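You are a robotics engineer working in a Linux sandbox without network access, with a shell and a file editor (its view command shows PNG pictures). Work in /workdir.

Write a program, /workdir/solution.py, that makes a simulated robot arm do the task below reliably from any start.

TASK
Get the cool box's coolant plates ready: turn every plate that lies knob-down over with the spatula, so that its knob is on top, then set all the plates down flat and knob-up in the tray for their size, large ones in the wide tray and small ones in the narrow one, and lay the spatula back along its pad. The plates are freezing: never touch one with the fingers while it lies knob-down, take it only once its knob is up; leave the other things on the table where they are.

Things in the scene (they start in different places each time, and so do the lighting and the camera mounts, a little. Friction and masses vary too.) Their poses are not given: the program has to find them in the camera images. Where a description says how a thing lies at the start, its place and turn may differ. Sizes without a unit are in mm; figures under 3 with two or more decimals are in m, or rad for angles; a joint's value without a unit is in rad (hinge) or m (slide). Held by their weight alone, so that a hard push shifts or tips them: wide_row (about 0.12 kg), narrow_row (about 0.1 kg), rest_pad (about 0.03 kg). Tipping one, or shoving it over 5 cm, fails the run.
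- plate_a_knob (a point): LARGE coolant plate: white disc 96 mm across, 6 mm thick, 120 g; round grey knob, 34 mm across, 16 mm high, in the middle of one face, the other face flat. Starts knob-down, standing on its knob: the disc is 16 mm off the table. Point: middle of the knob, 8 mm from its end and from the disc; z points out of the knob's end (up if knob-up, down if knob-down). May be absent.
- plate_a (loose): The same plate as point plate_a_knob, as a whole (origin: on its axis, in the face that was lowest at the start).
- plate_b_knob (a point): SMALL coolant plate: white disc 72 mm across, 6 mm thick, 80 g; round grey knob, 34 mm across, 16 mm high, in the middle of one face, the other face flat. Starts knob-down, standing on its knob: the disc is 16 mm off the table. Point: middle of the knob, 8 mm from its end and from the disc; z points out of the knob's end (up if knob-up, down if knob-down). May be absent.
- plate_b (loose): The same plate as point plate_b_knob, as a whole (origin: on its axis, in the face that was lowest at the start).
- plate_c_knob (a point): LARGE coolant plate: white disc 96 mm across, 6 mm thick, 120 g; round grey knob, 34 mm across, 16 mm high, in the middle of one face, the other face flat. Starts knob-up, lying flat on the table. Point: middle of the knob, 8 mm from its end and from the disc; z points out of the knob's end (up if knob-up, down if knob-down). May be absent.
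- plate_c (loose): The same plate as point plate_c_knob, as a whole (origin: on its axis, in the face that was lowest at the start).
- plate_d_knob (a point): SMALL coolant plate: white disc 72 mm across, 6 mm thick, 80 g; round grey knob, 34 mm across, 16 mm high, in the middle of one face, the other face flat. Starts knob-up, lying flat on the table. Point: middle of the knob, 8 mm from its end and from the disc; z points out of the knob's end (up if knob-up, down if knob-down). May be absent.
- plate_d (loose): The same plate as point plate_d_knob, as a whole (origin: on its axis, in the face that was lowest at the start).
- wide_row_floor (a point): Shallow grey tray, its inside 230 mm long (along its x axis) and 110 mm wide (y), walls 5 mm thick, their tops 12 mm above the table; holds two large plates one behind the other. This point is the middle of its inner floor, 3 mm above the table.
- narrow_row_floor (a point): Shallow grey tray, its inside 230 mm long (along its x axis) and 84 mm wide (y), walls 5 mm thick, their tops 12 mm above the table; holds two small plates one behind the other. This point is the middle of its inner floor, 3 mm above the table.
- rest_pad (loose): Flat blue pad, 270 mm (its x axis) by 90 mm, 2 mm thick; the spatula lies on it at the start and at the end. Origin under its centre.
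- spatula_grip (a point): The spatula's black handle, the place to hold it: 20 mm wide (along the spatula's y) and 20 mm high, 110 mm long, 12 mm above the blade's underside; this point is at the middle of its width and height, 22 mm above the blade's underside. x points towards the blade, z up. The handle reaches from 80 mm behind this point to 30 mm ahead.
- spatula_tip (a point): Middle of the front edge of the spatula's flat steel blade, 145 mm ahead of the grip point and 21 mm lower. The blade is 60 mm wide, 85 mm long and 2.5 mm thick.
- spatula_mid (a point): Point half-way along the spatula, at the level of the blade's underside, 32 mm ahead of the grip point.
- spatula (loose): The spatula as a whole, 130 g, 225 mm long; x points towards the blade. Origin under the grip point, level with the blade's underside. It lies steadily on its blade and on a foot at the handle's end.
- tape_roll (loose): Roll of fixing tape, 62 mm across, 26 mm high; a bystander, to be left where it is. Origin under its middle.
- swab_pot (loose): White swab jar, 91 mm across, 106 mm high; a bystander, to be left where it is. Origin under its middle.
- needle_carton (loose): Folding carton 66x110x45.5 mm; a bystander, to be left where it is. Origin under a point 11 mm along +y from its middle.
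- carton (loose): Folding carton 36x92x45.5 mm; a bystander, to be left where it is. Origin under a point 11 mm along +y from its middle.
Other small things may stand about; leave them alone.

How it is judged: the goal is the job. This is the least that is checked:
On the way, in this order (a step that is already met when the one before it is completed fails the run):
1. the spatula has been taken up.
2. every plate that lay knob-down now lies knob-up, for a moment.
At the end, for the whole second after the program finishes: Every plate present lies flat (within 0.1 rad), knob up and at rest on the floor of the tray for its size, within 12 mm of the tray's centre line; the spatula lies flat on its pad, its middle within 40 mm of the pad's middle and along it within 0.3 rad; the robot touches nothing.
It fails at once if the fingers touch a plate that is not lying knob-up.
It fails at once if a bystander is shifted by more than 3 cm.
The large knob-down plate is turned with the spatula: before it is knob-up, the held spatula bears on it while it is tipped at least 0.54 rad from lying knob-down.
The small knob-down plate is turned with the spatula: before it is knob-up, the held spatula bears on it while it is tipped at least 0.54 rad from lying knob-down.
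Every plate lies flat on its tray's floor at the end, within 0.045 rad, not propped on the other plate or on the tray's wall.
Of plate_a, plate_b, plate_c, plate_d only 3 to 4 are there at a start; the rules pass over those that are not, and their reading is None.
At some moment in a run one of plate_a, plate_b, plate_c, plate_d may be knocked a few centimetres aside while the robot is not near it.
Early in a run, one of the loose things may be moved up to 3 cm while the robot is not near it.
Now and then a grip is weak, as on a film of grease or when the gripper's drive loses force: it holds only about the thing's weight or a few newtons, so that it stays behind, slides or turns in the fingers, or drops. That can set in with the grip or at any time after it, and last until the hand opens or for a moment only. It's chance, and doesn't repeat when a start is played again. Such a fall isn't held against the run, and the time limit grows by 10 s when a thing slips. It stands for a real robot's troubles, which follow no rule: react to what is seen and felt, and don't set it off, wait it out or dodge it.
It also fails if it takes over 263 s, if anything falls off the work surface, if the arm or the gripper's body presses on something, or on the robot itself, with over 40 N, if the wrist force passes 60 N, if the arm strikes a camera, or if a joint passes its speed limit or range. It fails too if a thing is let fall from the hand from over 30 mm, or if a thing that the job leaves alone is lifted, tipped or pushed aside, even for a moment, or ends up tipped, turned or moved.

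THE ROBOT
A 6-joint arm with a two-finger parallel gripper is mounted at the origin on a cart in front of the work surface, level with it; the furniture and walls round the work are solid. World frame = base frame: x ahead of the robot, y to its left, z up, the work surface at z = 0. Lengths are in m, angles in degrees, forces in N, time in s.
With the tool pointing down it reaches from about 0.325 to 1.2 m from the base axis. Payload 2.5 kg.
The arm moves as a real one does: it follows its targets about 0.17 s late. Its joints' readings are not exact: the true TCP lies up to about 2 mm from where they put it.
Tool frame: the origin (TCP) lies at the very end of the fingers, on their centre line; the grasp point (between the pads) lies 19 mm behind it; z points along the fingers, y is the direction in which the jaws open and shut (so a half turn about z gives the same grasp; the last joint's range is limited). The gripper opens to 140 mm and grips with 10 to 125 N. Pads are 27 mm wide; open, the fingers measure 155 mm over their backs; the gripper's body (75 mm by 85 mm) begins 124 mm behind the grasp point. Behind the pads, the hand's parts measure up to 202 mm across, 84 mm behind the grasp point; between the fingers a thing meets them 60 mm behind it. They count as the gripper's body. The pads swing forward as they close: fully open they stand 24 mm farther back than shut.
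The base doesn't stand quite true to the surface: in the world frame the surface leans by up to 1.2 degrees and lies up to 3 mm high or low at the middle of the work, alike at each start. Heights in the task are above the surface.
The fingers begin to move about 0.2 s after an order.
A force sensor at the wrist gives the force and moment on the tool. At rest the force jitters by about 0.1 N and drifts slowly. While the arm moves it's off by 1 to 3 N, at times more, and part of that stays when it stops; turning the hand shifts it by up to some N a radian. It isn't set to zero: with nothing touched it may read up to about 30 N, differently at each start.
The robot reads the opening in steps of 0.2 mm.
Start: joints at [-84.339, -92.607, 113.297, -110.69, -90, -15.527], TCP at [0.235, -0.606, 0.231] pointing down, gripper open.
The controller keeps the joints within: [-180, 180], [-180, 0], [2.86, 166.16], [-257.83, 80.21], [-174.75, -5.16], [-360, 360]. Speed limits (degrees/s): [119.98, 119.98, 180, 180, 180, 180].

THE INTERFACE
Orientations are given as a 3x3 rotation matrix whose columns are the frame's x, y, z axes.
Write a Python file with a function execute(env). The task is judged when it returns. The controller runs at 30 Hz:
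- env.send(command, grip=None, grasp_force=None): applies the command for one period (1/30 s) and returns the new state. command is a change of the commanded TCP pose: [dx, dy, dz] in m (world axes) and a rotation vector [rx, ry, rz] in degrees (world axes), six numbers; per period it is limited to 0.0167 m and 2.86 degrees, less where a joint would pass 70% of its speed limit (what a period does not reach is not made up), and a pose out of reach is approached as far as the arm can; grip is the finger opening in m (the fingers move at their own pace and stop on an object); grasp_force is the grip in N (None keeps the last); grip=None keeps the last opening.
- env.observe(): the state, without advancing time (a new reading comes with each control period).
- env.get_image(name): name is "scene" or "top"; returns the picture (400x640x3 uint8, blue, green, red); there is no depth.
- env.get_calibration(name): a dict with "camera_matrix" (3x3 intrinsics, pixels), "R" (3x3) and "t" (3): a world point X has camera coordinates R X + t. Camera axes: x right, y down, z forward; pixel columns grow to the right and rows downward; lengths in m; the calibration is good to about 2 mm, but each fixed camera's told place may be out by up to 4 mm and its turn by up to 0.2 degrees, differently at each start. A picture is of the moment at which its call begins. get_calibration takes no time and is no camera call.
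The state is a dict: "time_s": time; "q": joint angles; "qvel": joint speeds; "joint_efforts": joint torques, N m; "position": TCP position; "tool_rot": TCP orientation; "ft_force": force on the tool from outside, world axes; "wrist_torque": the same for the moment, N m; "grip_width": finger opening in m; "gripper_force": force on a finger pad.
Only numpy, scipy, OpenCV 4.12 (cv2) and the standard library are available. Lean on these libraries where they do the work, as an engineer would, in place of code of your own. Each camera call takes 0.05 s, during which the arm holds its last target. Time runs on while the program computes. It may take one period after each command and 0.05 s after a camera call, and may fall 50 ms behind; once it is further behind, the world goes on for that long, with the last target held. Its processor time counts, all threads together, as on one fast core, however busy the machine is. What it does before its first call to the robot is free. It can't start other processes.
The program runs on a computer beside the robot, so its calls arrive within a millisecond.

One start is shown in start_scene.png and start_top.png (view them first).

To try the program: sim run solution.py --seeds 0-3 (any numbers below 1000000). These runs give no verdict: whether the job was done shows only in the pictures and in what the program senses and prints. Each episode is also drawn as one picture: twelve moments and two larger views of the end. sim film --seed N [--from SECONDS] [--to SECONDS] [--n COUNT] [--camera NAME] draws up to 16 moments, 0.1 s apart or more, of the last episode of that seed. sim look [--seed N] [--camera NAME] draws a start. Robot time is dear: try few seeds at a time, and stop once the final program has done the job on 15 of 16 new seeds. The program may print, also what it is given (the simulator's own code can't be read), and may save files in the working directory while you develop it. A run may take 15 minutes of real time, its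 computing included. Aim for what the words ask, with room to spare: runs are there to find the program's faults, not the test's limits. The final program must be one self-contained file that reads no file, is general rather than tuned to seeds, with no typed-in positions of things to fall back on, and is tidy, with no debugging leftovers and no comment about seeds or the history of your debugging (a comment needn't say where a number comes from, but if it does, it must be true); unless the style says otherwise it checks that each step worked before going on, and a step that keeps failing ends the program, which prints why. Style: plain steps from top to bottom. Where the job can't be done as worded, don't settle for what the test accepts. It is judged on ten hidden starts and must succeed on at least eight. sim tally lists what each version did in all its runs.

View /workdir/start_scene.png

View /workdir/start_top.png

```bash
cd /workdir; ls -la; sim --help; sim run --help; sim film --help; sim look --help; nproc; python3 -V
```

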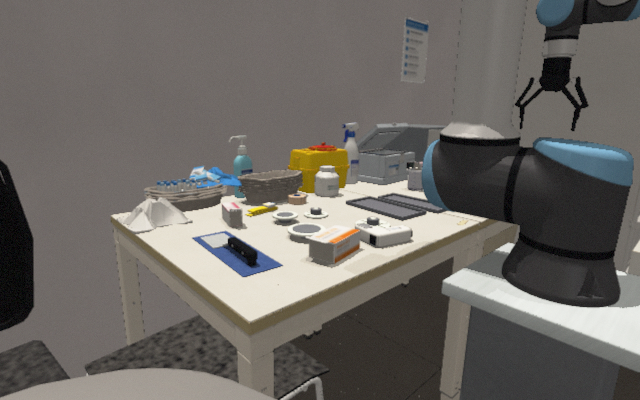

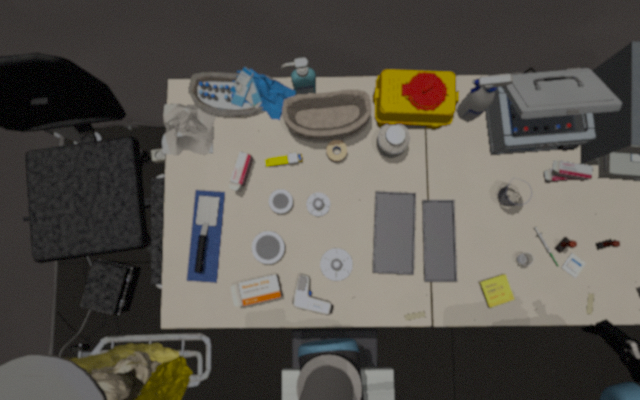

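```text
total 768
drwxr-xr-x  3 agent agent   4096 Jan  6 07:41 .
drwxr-xr-x 23 root  root    4096 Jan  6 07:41 ..
drwxr-xr-x  2 agent agent   4096 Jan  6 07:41 pics
-rw-r--r--  1 agent agent 394240 Jan  1  1970 start_scene.png
-rw-r--r--  1 agent agent 376200 Jan  1  1970 start_top.png
usage: sim [-h] {run,look,film,tally} ...

positional arguments:
  {run,look,film,tally}

options:
  -h, --help            show this help message and exit
usage: sim run [-h] [--seeds SEEDS] [--film] program

positional arguments:
  program

options:
  -h, --help     show this help message and exit
  --seeds SEEDS
  --film
usage: sim film [-h] [--seed SEED] [--from START] [--to STOP] [--n N]
                [--camera CAMERA]

options:
  -h, --help       show this help message and exit
  --seed SEED
  --from START
  --to STOP
  --n N
  --camera CAMERA
usage: sim look [-h] [--seed SEED] [--camera CAMERA]

options:
  -h, --help       show this help message and exit
  --seed SEED
  --camera CAMERA
4
Python 3.13.15
```

```bash
cd /workdir; mkdir -p dev; cat > probe.py <<'E'
import numpy as np, cv2, pickle, os, time
def execute(env):
    s=env.observe()
    d={'s':s}
    for n in('top','scene'):
        d[n]=[env.get_image(n) for _ in range(4)]; d[n+'_c']=env.get_calibration(n)
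    print(s, d['top_c'], d['scene_c'])
    pickle.dump(d,open('/workdir/dev/p%d.pkl'%int(time.time()*1000),'wb'))
E
time sim run probe.py --seeds 0-7; ls dev pics; sim tally
```

```text
seed 0: ran (1.7 s)
  peaks (forces smoothed over 0.04 s; joint_speed as a share of its limit): {'wrist_N': 0.02, 'joint_speed': 0.0}
  printed:
    {'time_s': 0.0, 'q': array([ -84.34058114,  -92.60782105,  113.2989509 , -110.68925819,
            -90.00025871,  -15.53024654]), 'qvel': array([ 0.05668953, -0.02672441, -0.09314587, -0.04843315, -0.07663139,
            0.00910064]), 'joint_efforts': array([ 1.80034092e-01, -3.91100470e+01, -4.49178365e+01, -4.31081461e+00,
            2.05598848e-02,  8.37174398e-03]), 'position': array([ 0.23490953, -0.60605543,  0.2311938 ]), 'tool_rot': array([[ 3.61456398e-01, -9.32389013e-01, -7.71477941e-06],
           [-9.32389013e-01, -3.61456398e-01,  3.20621262e-05],
           [-3.26829306e-05, -4.39588512e-06, -9.99999999e-01]]), 'ft_force': array([  3.8981582 ,   7.57618475, -12.69546265]), 'wrist_torque': array([ 0.24812901, -0.0135127 ,  0.06895233]), 'gripper_force': 0.0, 'grip_width': 0.13991900000000002} {'camera_matrix': array([[464.48995331,   0.        , 322.75624899],
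           [  0.        , 464.48995331, 208.99642372],
           [  0.        ,   0.        ,   1.        ]]), 'R': array([[ 0.00402811, -0.99995214, -0.00891597],
           [-0.99564938, -0.00318044, -0.09312466],
           [ 0.09309184,  0.0092523 , -0.99561454]]), 't': array([0.05604931, 0.63353454, 1.30128078])} {'camera_matrix': array([[371.25151855,   0.        , 320.16708055],
           [  0.        , 371.25151855, 196.8280364 ],
           [  0.        ,   0.        ,   1.        ]]), 'R': array([[-0.69077209, -0.72269288, -0.02342895],
           [-0.17226633,  0.19595353, -0.96536342],
           [ 0.70225225, -0.66281009, -0.25985488]]), 't': array([0.43478257, 0.13864127, 0.71064214])}
seed 1: ran (1.7 s)
  peaks (forces smoothed over 0.04 s; joint_speed as a share of its limit): {'wrist_N': 0.02, 'joint_speed': 0.0}
  printed:
    {'time_s': 0.0, 'q': array([ -84.33913843,  -92.60649888,  113.29693891, -110.69069425,
            -89.99985116,  -15.52643049]), 'qvel': array([-0.00925102,  0.01975908, -0.07908189, -0.01271567,  0.10686059,
            0.09230247]), 'joint_efforts': array([ 1.84584570e-01, -3.91375637e+01, -4.49074507e+01, -4.30769831e+00,
            4.37481105e-02,  1.95191718e-02]), 'position': array([ 0.23493029, -0.60607905,  0.23120532]), 'tool_rot': array([[ 3.61417776e-01, -9.32403985e-01,  3.02266172e-06],
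           [-9.32403985e-01, -3.61417776e-01, -4.15897450e-06],
           [ 4.97028808e-06, -1.31521452e-06, -1.00000000e+00]]), 'ft_force': array([ 1.15140565, -7.16276084, -3.27208227]), 'wrist_torque': array([0.02555769, 0.00341225, 0.01316413]), 'gripper_force': 0.0, 'grip_width': 0.13991900000000002} {'camera_matrix': array([[464.48995331,   0.        , 322.75624899],
           [  0.        , 464.48995331, 208.99642372],
           [  0.        ,   0.        ,   1.        ]]), 'R': array([[-0.01931262, -0.99980443, -0.00425781],
           [-0.99747315,  0.01955845, -0.06829928],
           [ 0.0683692 ,  0.00292802, -0.99765579]]), 't': array([0.05023894, 0.60198911, 1.31376729])} {'camera_matrix': array([[371.25151855,   0.        , 320.16708055],
           [  0.        , 371.25151855, 196.8280364 ],
           [  0.        ,   0.        ,   1.        ]]), 'R': array([[-0.66807186, -0.74409383, -0.00209118],
           [-0.19609726,  0.17877218, -0.9641506 ],
           [ 0.71779235, -0.6437118 , -0.26534742]]), 't': array([0.47145238, 0.15131703, 0.70227927])}
seed 2: ran (1.7 s)
  peaks (forces smoothed over 0.04 s; joint_speed as a share of its limit): {'wrist_N': 0.02, 'joint_speed': 0.0}
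  printed:
    {'time_s': 0.0, 'q': array([ -84.33719654,  -92.6064495 ,  113.2978668 , -110.68939272,
            -90.0014208 ,  -15.52527305]), 'qvel': array([-0.02114219, -0.03977607,  0.06298359,  0.02565741,  0.06065649,
           -0.06101473]), 'joint_efforts': array([ 1.80109475e-01, -3.91560607e+01, -4.49186566e+01, -4.31123293e+00,
            2.24639492e-02, -1.51374723e-02]), 'position': array([ 0.23493931, -0.6060549 ,  0.23119146]), 'tool_rot': array([[ 3.61430542e-01, -9.32399036e-01, -2.81632769e-05],
           [-9.32399036e-01, -3.61430542e-01,  3.27163566e-05],
           [-4.06837678e-05,  1.44347218e-05, -9.99999999e-01]]), 'ft_force': array([ -0.2907049 ,  -2.77865447, -10.87897864]), 'wrist_torque': array([ 0.06654387, -0.16161924,  0.04064881]), 'gripper_force': 0.0, 'grip_width': 0.13991900000000002} {'camera_matrix': array([[464.48995331,   0.        , 322.75624899],
           [  0.        , 464.48995331, 208.99642372],
           [  0.        ,   0.        ,   1.        ]]), 'R': array([[-0.02916626, -0.99944989, -0.01578759],
           [-0.99562224,  0.03045046, -0.08836931],
           [ 0.08880143,  0.01314107, -0.99596266]]), 't': array([0.06398619, 0.61538095, 1.32879183])} {'camera_matrix': array([[371.25151855,   0.        , 320.16708055],
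           [  0.        , 371.25151855, 196.8280364 ],
           [  0.        ,   0.        ,   1.        ]]), 'R': array([[-0.67604517, -0.73683995,  0.00546117],
           [-0.20224986,  0.17842577, -0.96294301],
           [ 0.70856046, -0.65209749, -0.26964966]]), 't': array([0.43442668, 0.15569433, 0.71111827])}
seed 3: ran (1.7 s)
  peaks (forces smoothed over 0.04 s; joint_speed as a share of its limit): {'wrist_N': 0.02, 'joint_speed': 0.0}
  printed:
    {'time_s': 0.0, 'q': array([ -84.3385958 ,  -92.60670909,  113.29642583, -110.68955668,
            -89.99790943,  -15.52719067]), 'qvel': array([-0.03684578,  0.0505933 ,  0.01278102,  0.0446389 , -0.01595979,
           -0.03862191]), 'joint_efforts': array([ 1.62546480e-01, -3.91871376e+01, -4.49233840e+01, -4.28769084e+00,
            3.23661222e-02, -3.03115263e-03]), 'position': array([ 0.23494796, -0.60607333,  0.2312111 ]), 'tool_rot': array([[ 3.61438977e-01, -9.32395766e-01,  3.60337479e-05],
           [-9.32395767e-01, -3.61438977e-01,  6.37961925e-06],
           [ 7.07567101e-06, -3.59035570e-05, -9.99999999e-01]]), 'ft_force': array([ 3.55780903, -0.04680275,  0.26878027]), 'wrist_torque': array([-0.00896638, -0.0448521 ,  0.0336883 ]), 'gripper_force': 0.0, 'grip_width': 0.13991900000000002} {'camera_matrix': array([[464.48995331,   0.        , 322.75624899],
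           [  0.        , 464.48995331, 208.99642372],
           [  0.        ,   0.        ,   1.        ]]), 'R': array([[-0.01271029, -0.99979889, -0.01551251],
           [-0.99702603,  0.01385128, -0.07581052],
           [ 0.07601014,  0.01450281, -0.99700157]]), 't': array([0.05506635, 0.61421929, 1.33047982])} {'camera_matrix': array([[371.25151855,   0.        , 320.16708055],
           [  0.        , 371.25151855, 196.8280364 ],
           [  0.        ,   0.        ,   1.        ]]), 'R': array([[-0.66577468, -0.74572208,  0.02535063],
           [-0.2103834 ,  0.15501516, -0.96525081],
           [ 0.71587911, -0.6479729 , -0.26009271]]), 't': array([0.45043147, 0.17683488, 0.70795671])}
seed 4: ran (1.7 s)
  peaks (forces smoothed over 0.04 s; joint_speed as a share of its limit): {'wrist_N': 0.02, 'joint_speed': 0.0}
  printed:
    {'time_s': 0.0, 'q': array([ -84.33879843,  -92.60643814,  113.29745941, -110.68839986,
            -89.99955022,  -15.52728902]), 'qvel': array([-0.00141544,  0.02552993, -0.024777  , -0.05131072, -0.04113356,
            0.03178308]), 'joint_efforts': array([ 1.76449924e-01, -3.91723421e+01, -4.49234780e+01, -4.30291143e+00,
            3.69760296e-03, -1.15048846e-02]), 'position': array([ 0.23493385, -0.60605808,  0.23119391]), 'tool_rot': array([[ 3.61437280e-01, -9.32396425e-01,  3.29866203e-06],
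           [-9.32396424e-01, -3.61437280e-01,  4.63034866e-05],
           [-4.19809459e-05, -1.98114669e-05, -9.99999999e-01]]), 'ft_force': array([-8.8177311 , -0.70793507, -2.68422383]), 'wrist_torque': array([-0.03741   ,  0.23967231,  0.07232518]), 'gripper_force': 0.0, 'grip_width': 0.13991900000000002} {'camera_matrix': array([[464.48995331,   0.        , 322.75624899],
           [  0.        , 464.48995331, 208.99642372],
           [  0.        ,   0.        ,   1.        ]]), 'R': array([[-0.03150222, -0.99949173, -0.00488806],
           [-0.99497643,  0.0318241 , -0.09491642],
           [ 0.09502374,  0.00187343, -0.99547324]]), 't': array([0.05588437, 0.63780813, 1.29449323])} {'camera_matrix': array([[371.25151855,   0.        , 320.16708055],
           [  0.        , 371.25151855, 196.8280364 ],
           [  0.        ,   0.        ,   1.        ]]), 'R': array([[-0.67848194, -0.73455678,  0.00941265],
           [-0.21255627,  0.18403292, -0.95966229],
           [ 0.70319421, -0.65311425, -0.28099766]]), 't': array([0.45804851, 0.16103801, 0.72223965])}
seed 5: ran (1.7 s)
  peaks (forces smoothed over 0.04 s; joint_speed as a share of its limit): {'wrist_N': 0.02, 'joint_speed': 0.0}
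  printed:
    {'time_s': 0.0, 'q': array([ -84.33848711,  -92.60796791,  113.29708427, -110.69175678,
            -89.99927615,  -15.52910181]), 'qvel': array([ 0.03491712,  0.10358583, -0.0441428 , -0.09385511,  0.0322663 ,
            0.00760136]), 'joint_efforts': array([ 1.78525554e-01, -3.92108016e+01, -4.49444960e+01, -4.29323968e+00,
           -1.93442246e-03,  9.74749602e-03]), 'position': array([ 0.23494117, -0.60607997,  0.23122195]), 'tool_rot': array([[ 3.61471846e-01, -9.32383024e-01,  1.71181909e-05],
           [-9.32383023e-01, -3.61471847e-01, -4.46128717e-05],
           [ 4.77840283e-05,  1.65586546e-07, -9.99999999e-01]]), 'ft_force': array([ 1.76859006, -8.92381059, -1.73225481]), 'wrist_torque': array([-0.61648536, -0.07310058, -0.26091798]), 'gripper_force': 0.0, 'grip_width': 0.13991900000000002} {'camera_matrix': array([[464.48995331,   0.        , 322.75624899],
           [  0.        , 464.48995331, 208.99642372],
           [  0.        ,   0.        ,   1.        ]]), 'R': array([[-0.01851096, -0.99978972, -0.00882425],
           [-0.99476967,  0.0193033 , -0.10030294],
           [ 0.10045219,  0.00692139, -0.99491781]]), 't': array([0.05454907, 0.62276353, 1.32305472])} {'camera_matrix': array([[371.25151855,   0.        , 320.16708055],
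           [  0.        , 371.25151855, 196.8280364 ],
           [  0.        ,   0.        ,   1.        ]]), 'R': array([[-0.66880774, -0.74336095, -0.01052111],
           [-0.16896617,  0.16577141, -0.97158133],
           [ 0.72397972, -0.6480234 , -0.23647205]]), 't': array([0.4736769 , 0.16300777, 0.70884575])}
seed 6: ran (1.7 s)
  peaks (forces smoothed over 0.04 s; joint_speed as a share of its limit): {'wrist_N': 0.02, 'joint_speed': 0.0}
  printed:
    {'time_s': 0.0, 'q': array([ -84.34071074,  -92.60820487,  113.29703216, -110.69017561,
            -90.00190025,  -15.52552207]), 'qvel': array([-0.04254259,  0.08516245,  0.00937045, -0.05883979, -0.02767104,
            0.03889698]), 'joint_efforts': array([ 1.69924781e-01, -3.91745569e+01, -4.49200449e+01, -4.28324669e+00,
            4.25465092e-02,  9.36133990e-03]), 'position': array([ 0.23490027, -0.60608112,  0.23122182]), 'tool_rot': array([[ 3.61377405e-01, -9.32419632e-01, -3.06834258e-05],
           [-9.32419632e-01, -3.61377405e-01, -2.66884506e-05],
           [ 1.37965385e-05,  3.82544316e-05, -9.99999999e-01]]), 'ft_force': array([-3.98941028, 10.05537347,  1.12628428]), 'wrist_torque': array([ 0.30818636,  0.1494657 , -0.29769453]), 'gripper_force': 0.0, 'grip_width': 0.13991900000000002} {'camera_matrix': array([[464.48995331,   0.        , 322.75624899],
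           [  0.        , 464.48995331, 208.99642372],
           [  0.        ,   0.        ,   1.        ]]), 'R': array([[ 0.0228905 , -0.99963251, -0.01452106],
           [-0.99603556, -0.02155443, -0.08630507],
           [ 0.08596036,  0.01643906, -0.99616293]]), 't': array([0.02279444, 0.61356605, 1.33021972])} {'camera_matrix': array([[371.25151855,   0.        , 320.16708055],
           [  0.        , 371.25151855, 196.8280364 ],
           [  0.        ,   0.        ,   1.        ]]), 'R': array([[-0.68439108, -0.72887668, -0.01864485],
           [-0.17903648,  0.19278836, -0.96476867],
           [ 0.7067919 , -0.65694096, -0.26243815]]), 't': array([0.47046161, 0.16256653, 0.71910656])}
seed 7: ran (1.7 s)
  peaks (forces smoothed over 0.04 s; joint_speed as a share of its limit): {'wrist_N': 0.02, 'joint_speed': 0.0}
  printed:
    {'time_s': 0.0, 'q': array([ -84.34018208,  -92.60638893,  113.29672476, -110.69231082,
            -89.99953859,  -15.52863461]), 'qvel': array([-0.02901824,  0.00655184,  0.00738386, -0.00015952,  0.08194554,
           -0.04601851]), 'joint_efforts': array([ 1.75905049e-01, -3.91508982e+01, -4.49370532e+01, -4.26323466e+00,
            6.38509370e-03, -2.92042661e-02]), 'position': array([ 0.23492243, -0.60609544,  0.23120995]), 'tool_rot': array([[ 3.61436661e-01, -9.32396665e-01,  1.14134505e-05],
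           [-9.32396664e-01, -3.61436661e-01, -3.35077987e-05],
           [ 3.53677992e-05,  1.46908367e-06, -9.99999999e-01]]), 'ft_force': array([ 2.10803058, -7.06703089,  0.79252489]), 'wrist_torque': array([-0.16033649, -0.06025754, -0.07559848]), 'gripper_force': 0.0, 'grip_width': 0.13991900000000002} {'camera_matrix': array([[464.48995331,   0.        , 322.75624899],
           [  0.        , 464.48995331, 208.99642372],
           [  0.        ,   0.        ,   1.        ]]), 'R': array([[-0.01629861, -0.9997496 ,  0.01533304],
           [-0.99716436,  0.01512585, -0.07371866],
           [ 0.07346827, -0.01649107, -0.9971612 ]]), 't': array([0.03231442, 0.61064494, 1.30749182])} {'camera_matrix': array([[371.25151855,   0.        , 320.16708055],
           [  0.        , 371.25151855, 196.8280364 ],
           [  0.        ,   0.        ,   1.        ]]), 'R': array([[-0.67059327, -0.74174876, -0.01065124],
           [-0.16570284,  0.16377156, -0.97248211],
           [ 0.72308176, -0.65037501, -0.23273398]]), 't': array([0.44327461, 0.16199466, 0.7085675 ])}
8 run
dev:
p1799221499734.pkl
p1799221499753.pkl
p1799221499843.pkl
p1799221499994.pkl
p1799221509489.pkl
p1799221509552.pkl
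p1799221509732.pkl
p1799221510546.pkl

pics:
version 1, probe.py: 8 runs, on seeds 0-7; peak wrist force 0 N, highest fall 0 mm, largest shift of a thing to be left alone 0 mm
The program as it stands hasn't run.

real	0m20.762s
user	0m0.024s
sys	0m0.004s
```

```bash
cd /workdir; cat > dev/v.py <<'E'
import pickle,glob,cv2,numpy as np
fs=sorted(glob.glob('dev/p*.pkl'));T=[];S=[]
for f in fs:
    d=pickle.load(open(f,'rb'))
    a=np.mean(d['top'],0); print(np.std(np.array(d['top'],float),0).mean(), d['top_c']['t'], -d['top_c']['R'].T@d['top_c']['t'],-d['scene_c']['R'].T@d['scene_c']['t'])
    T.append(cv2.resize(a[100:340,140:500].astype(np.uint8),None,fx=2.6,fy=2.6,interpolation=cv2.INTER_CUBIC))
    S.append(cv2.resize(np.mean(d['scene'],0)[130:320,140:500].astype(np.uint8),None,fx=2.6,fy=2.6,interpolation=cv2.INTER_CUBIC))
for k in range(2):
    cv2.imwrite(f'dev/t{k}.png',np.vstack([np.hstack(T[4*k:4*k+2]),np.hstack(T[4*k+2:4*k+4])]))
    cv2.imwrite(f'dev/s{k}.png',np.vstack([np.hstack(S[4*k:4*k+2]),np.hstack(S[4*k+2:4*k+4])]))
E
python3 dev/v.py
```

View /workdir/dev/t0.png

View /workdir/dev/t1.png

View /workdir/dev/s0.png

```text
1.3324263381578965 [0.05506635 0.61421929 1.33047982] [0.51196257 0.02725186 1.37390897] [-0.16972242  0.76722137  0.34340568]
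1.3553732797841278 [0.05023894 0.60198911 1.31376729] [0.511617   0.03460841 1.35201688] [-0.15945377  0.77581899  0.33322629]
1.2851825825962724 [0.05604931 0.63353454 1.30128078] [0.50941387 0.04602171 1.35507148] [-0.17483115  0.7580678   0.32868954]
1.338411464958901 [0.06398619 0.61538095 1.32879183] [0.49655457 0.02775061 1.37881802] [-0.17868908  0.75604149  0.33930508]
1.3906655244356723 [0.05454907 0.62276353 1.32305472] [0.48761228 0.03335882 1.37927708] [-0.16884837  0.78443951  0.33098112]
1.3345083691126374 [0.05588437 0.63780813 1.29449323] [0.51335695 0.03313316 1.34944501] [-0.16286746  0.77853135  0.35317831]
1.4238278863082348 [0.02279444 0.61356605 1.33021972] [0.49626567 0.01414356 1.37840043] [-0.15717362  0.78397813  0.35433177]
1.5260198657197337 [0.03231442 0.61064494 1.30749182] [0.51338089 0.04463175 1.34830056] [-0.18825229  0.76310287  0.32716607]
```

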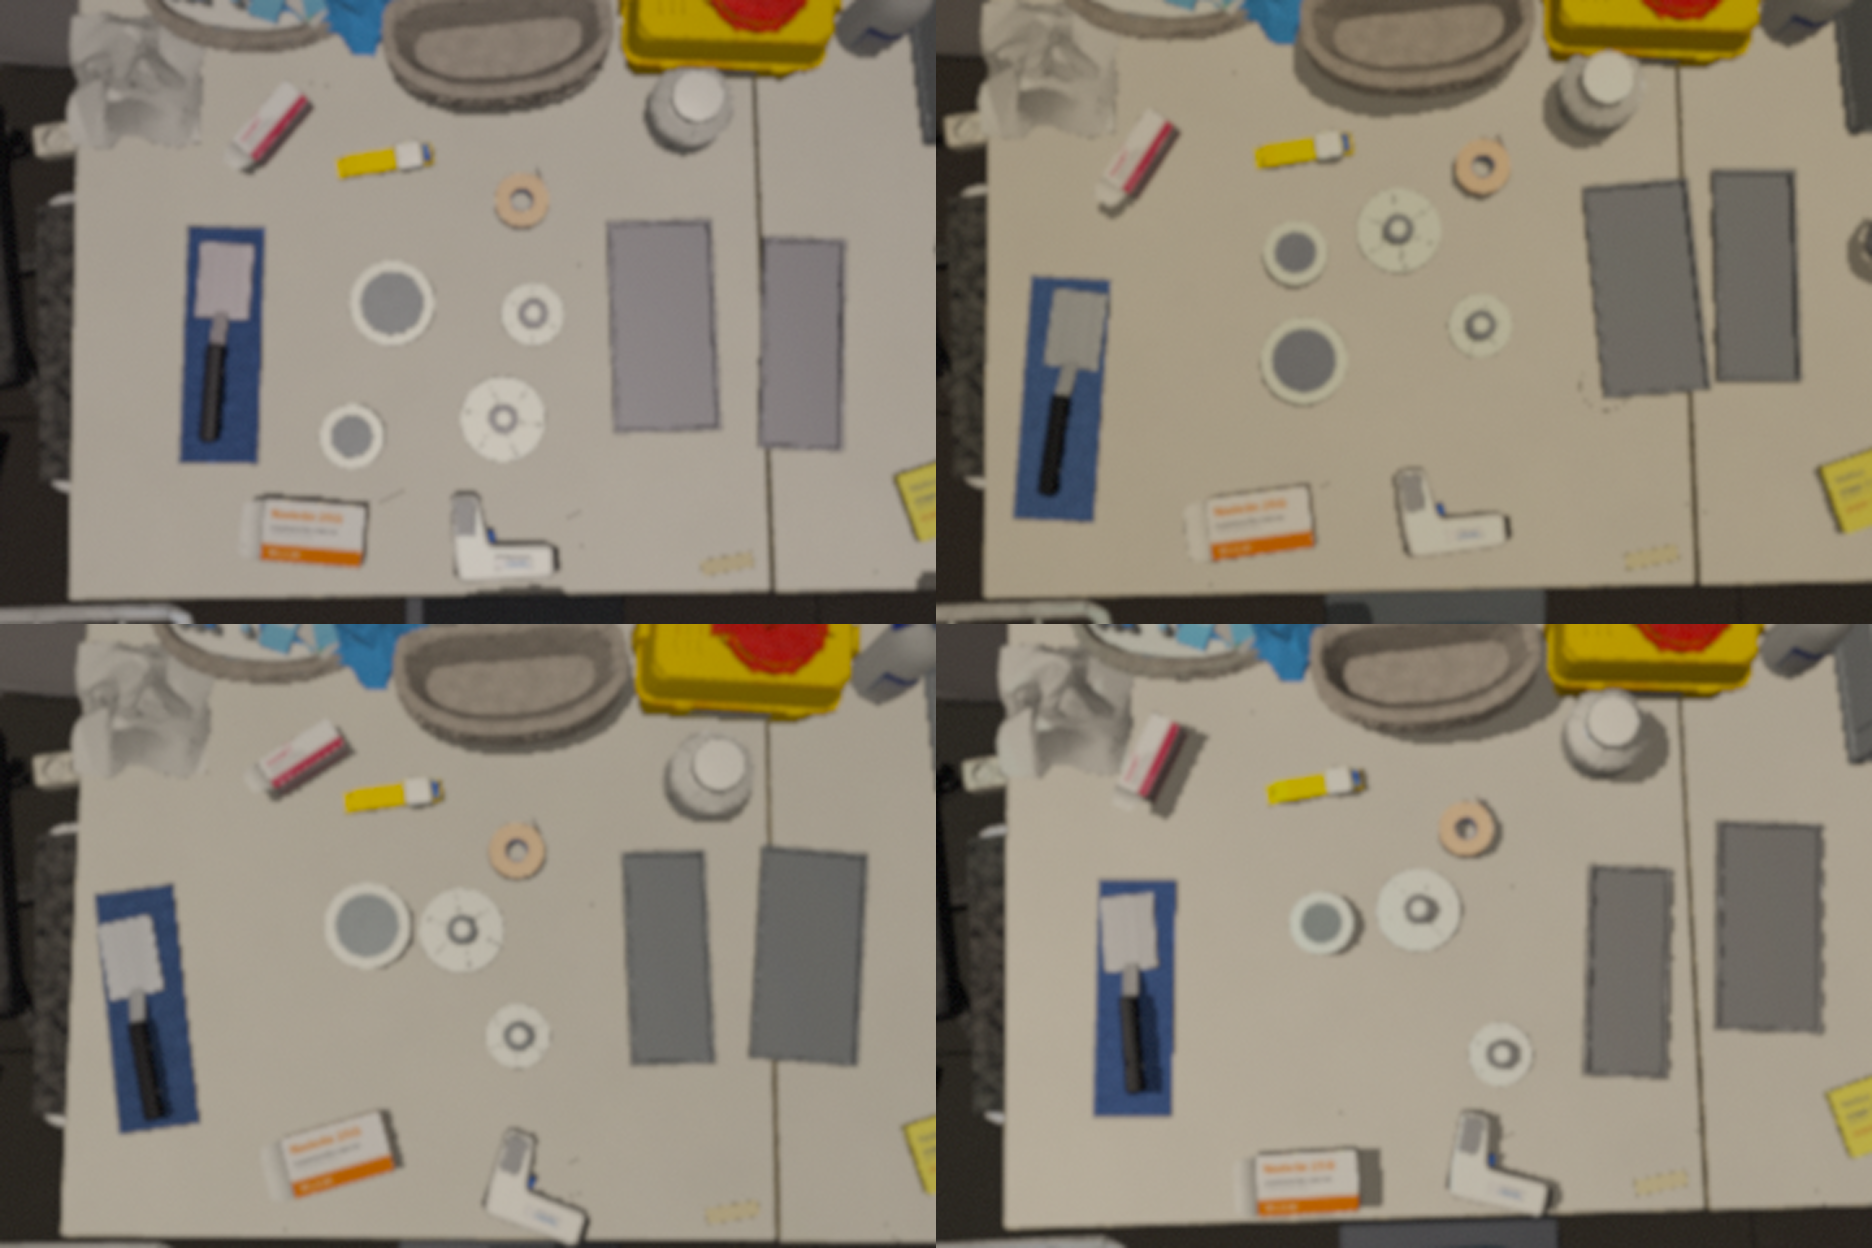

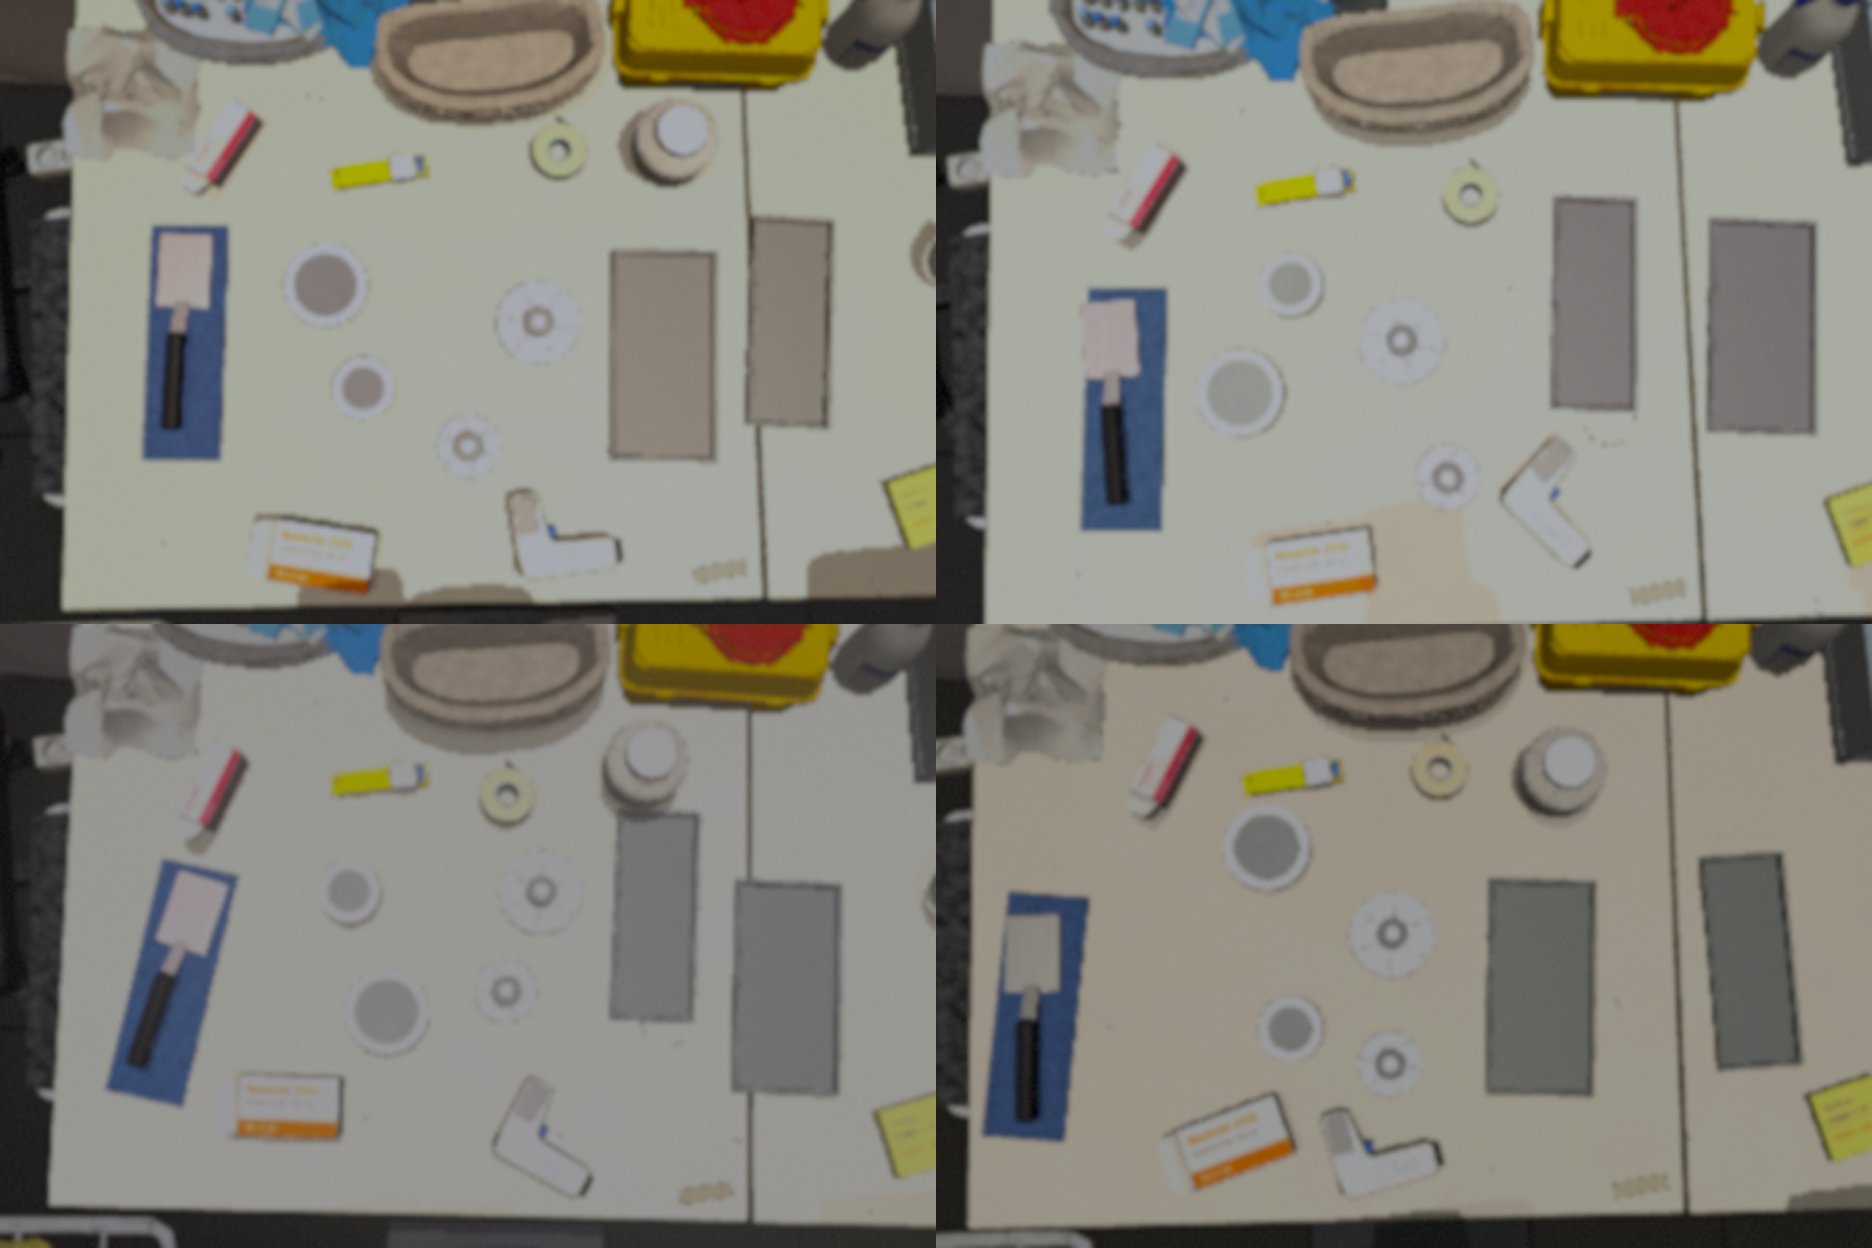

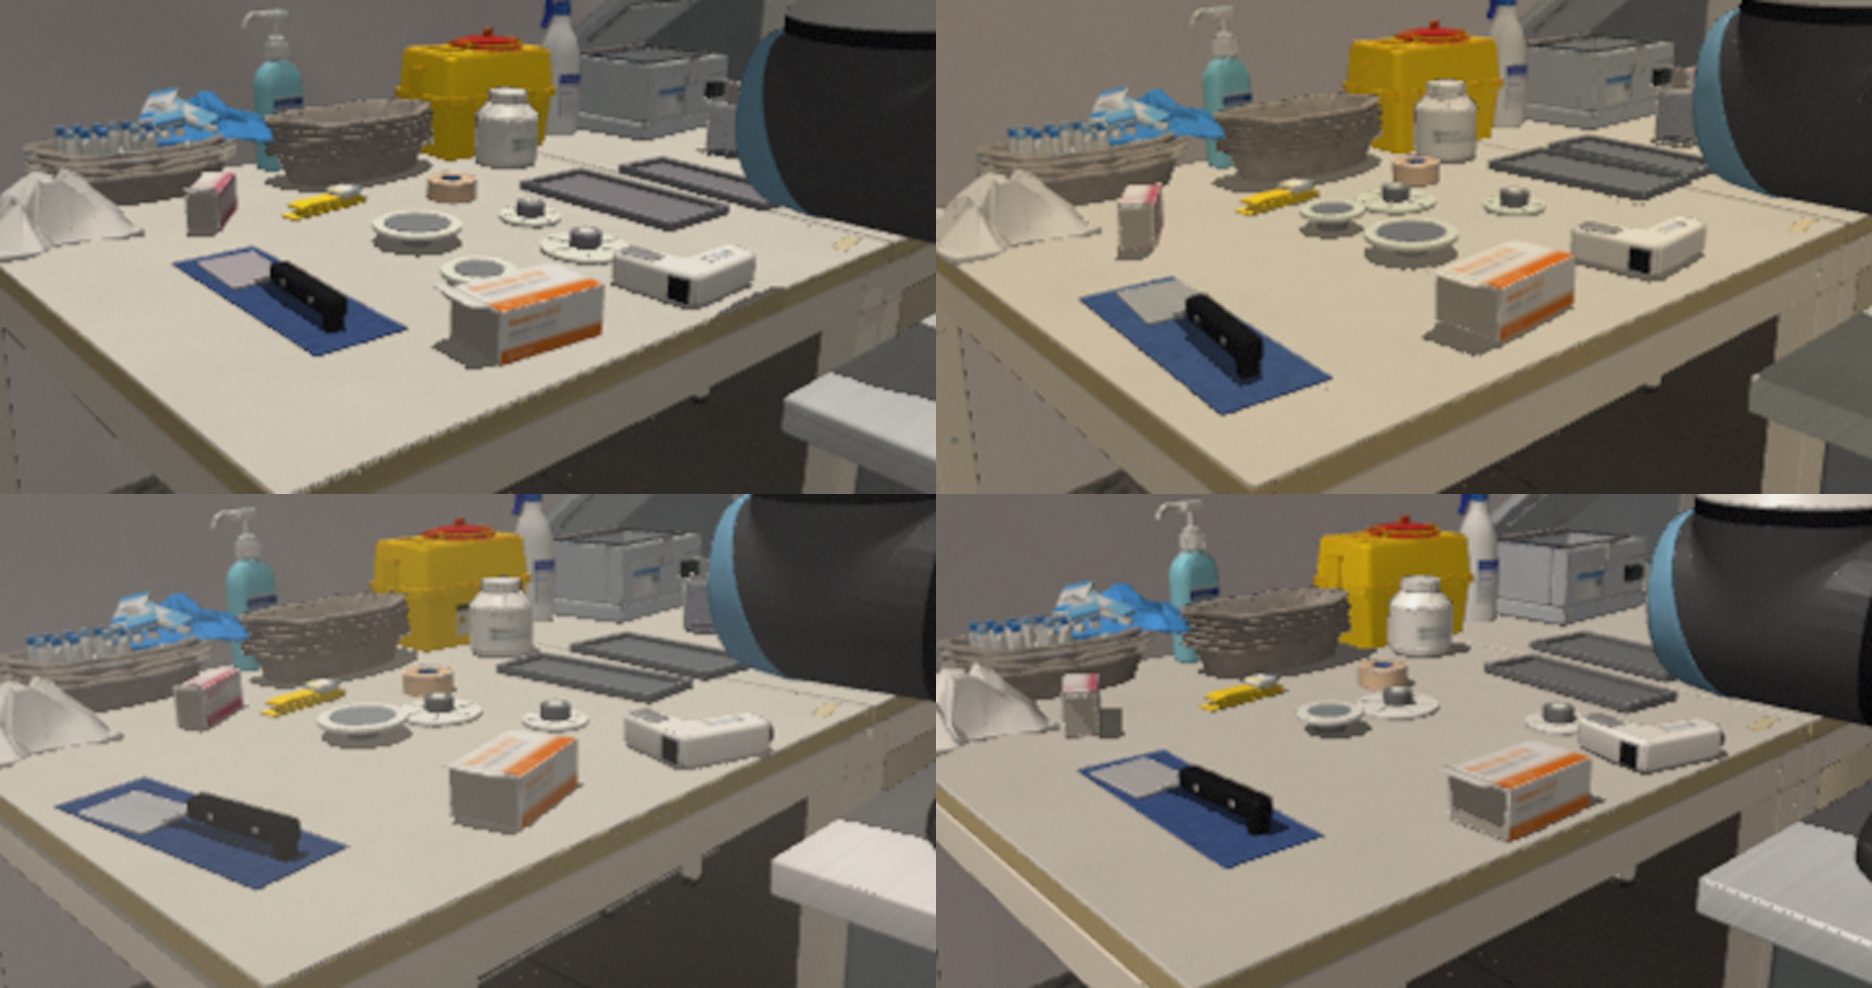

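```bash
cd /workdir; i=0; for s in 3 1 0 2 5 4 6 7; do f=$(ls dev/p1*.pkl | head -1); mv $f dev/start$s.pkl; done
cat > dev/o.py <<'E'
import pickle,glob,cv2,numpy as np
def ortho(img,c,z,res=.001):
    xs=np.arange(.85,.12,-res); ys=np.arange(.62,-.55,-res)
    X,Y=np.meshgrid(xs,ys,indexing='ij')
    P=np.stack([X,Y,0*X+z],-1)@c['R'].T+c['t']; P=P@c['camera_matrix'].T
    return cv2.remap(img,(P[...,0]/P[...,2]).astype('f4'),(P[...,1]/P[...,2]).astype('f4'),cv2.INTER_CUBIC)
if __name__=='__main__':
  T=[]
  for s in (0,6):
    d=pickle.load(open(f'dev/start{s}.pkl','rb'))
    o=ortho(np.mean(d['top'],0).astype('f4'),d['top_c'],0)
    o=np.clip((o-30)*1.5,0,255).astype('u1')
    for x in np.arange(.2,.85,.1): cv2.putText(o,'-%.1f'%x,(0,int((.85-x)*1000)+5),0,.5,(0,0,255))
    for y in np.arange(-.5,.61,.1):
        cv2.putText(o,'|%.1f'%y,(int((.62-y)*1000),720),0,.5,(0,0,255))
        for x in np.arange(.2,.85,.1): cv2.circle(o,(int((.62-y)*1000),int((.85-x)*1000)),1,(0,0,255),-1)
    T.append(o)
  cv2.imwrite('dev/o.png',np.vstack(T))
E
python3 dev/o.py; python3 -c "import matplotlib; print('mpl')"; python3 -c "import mujoco"
```

View /workdir/dev/o.png

```text
Traceback (most recent call last):
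  File "<string>", line 1, in <module>
    import matplotlib; print('mpl')
    ^^^^^^^^^^^^^^^^^
ModuleNotFoundError: No module named 'matplotlib'
```

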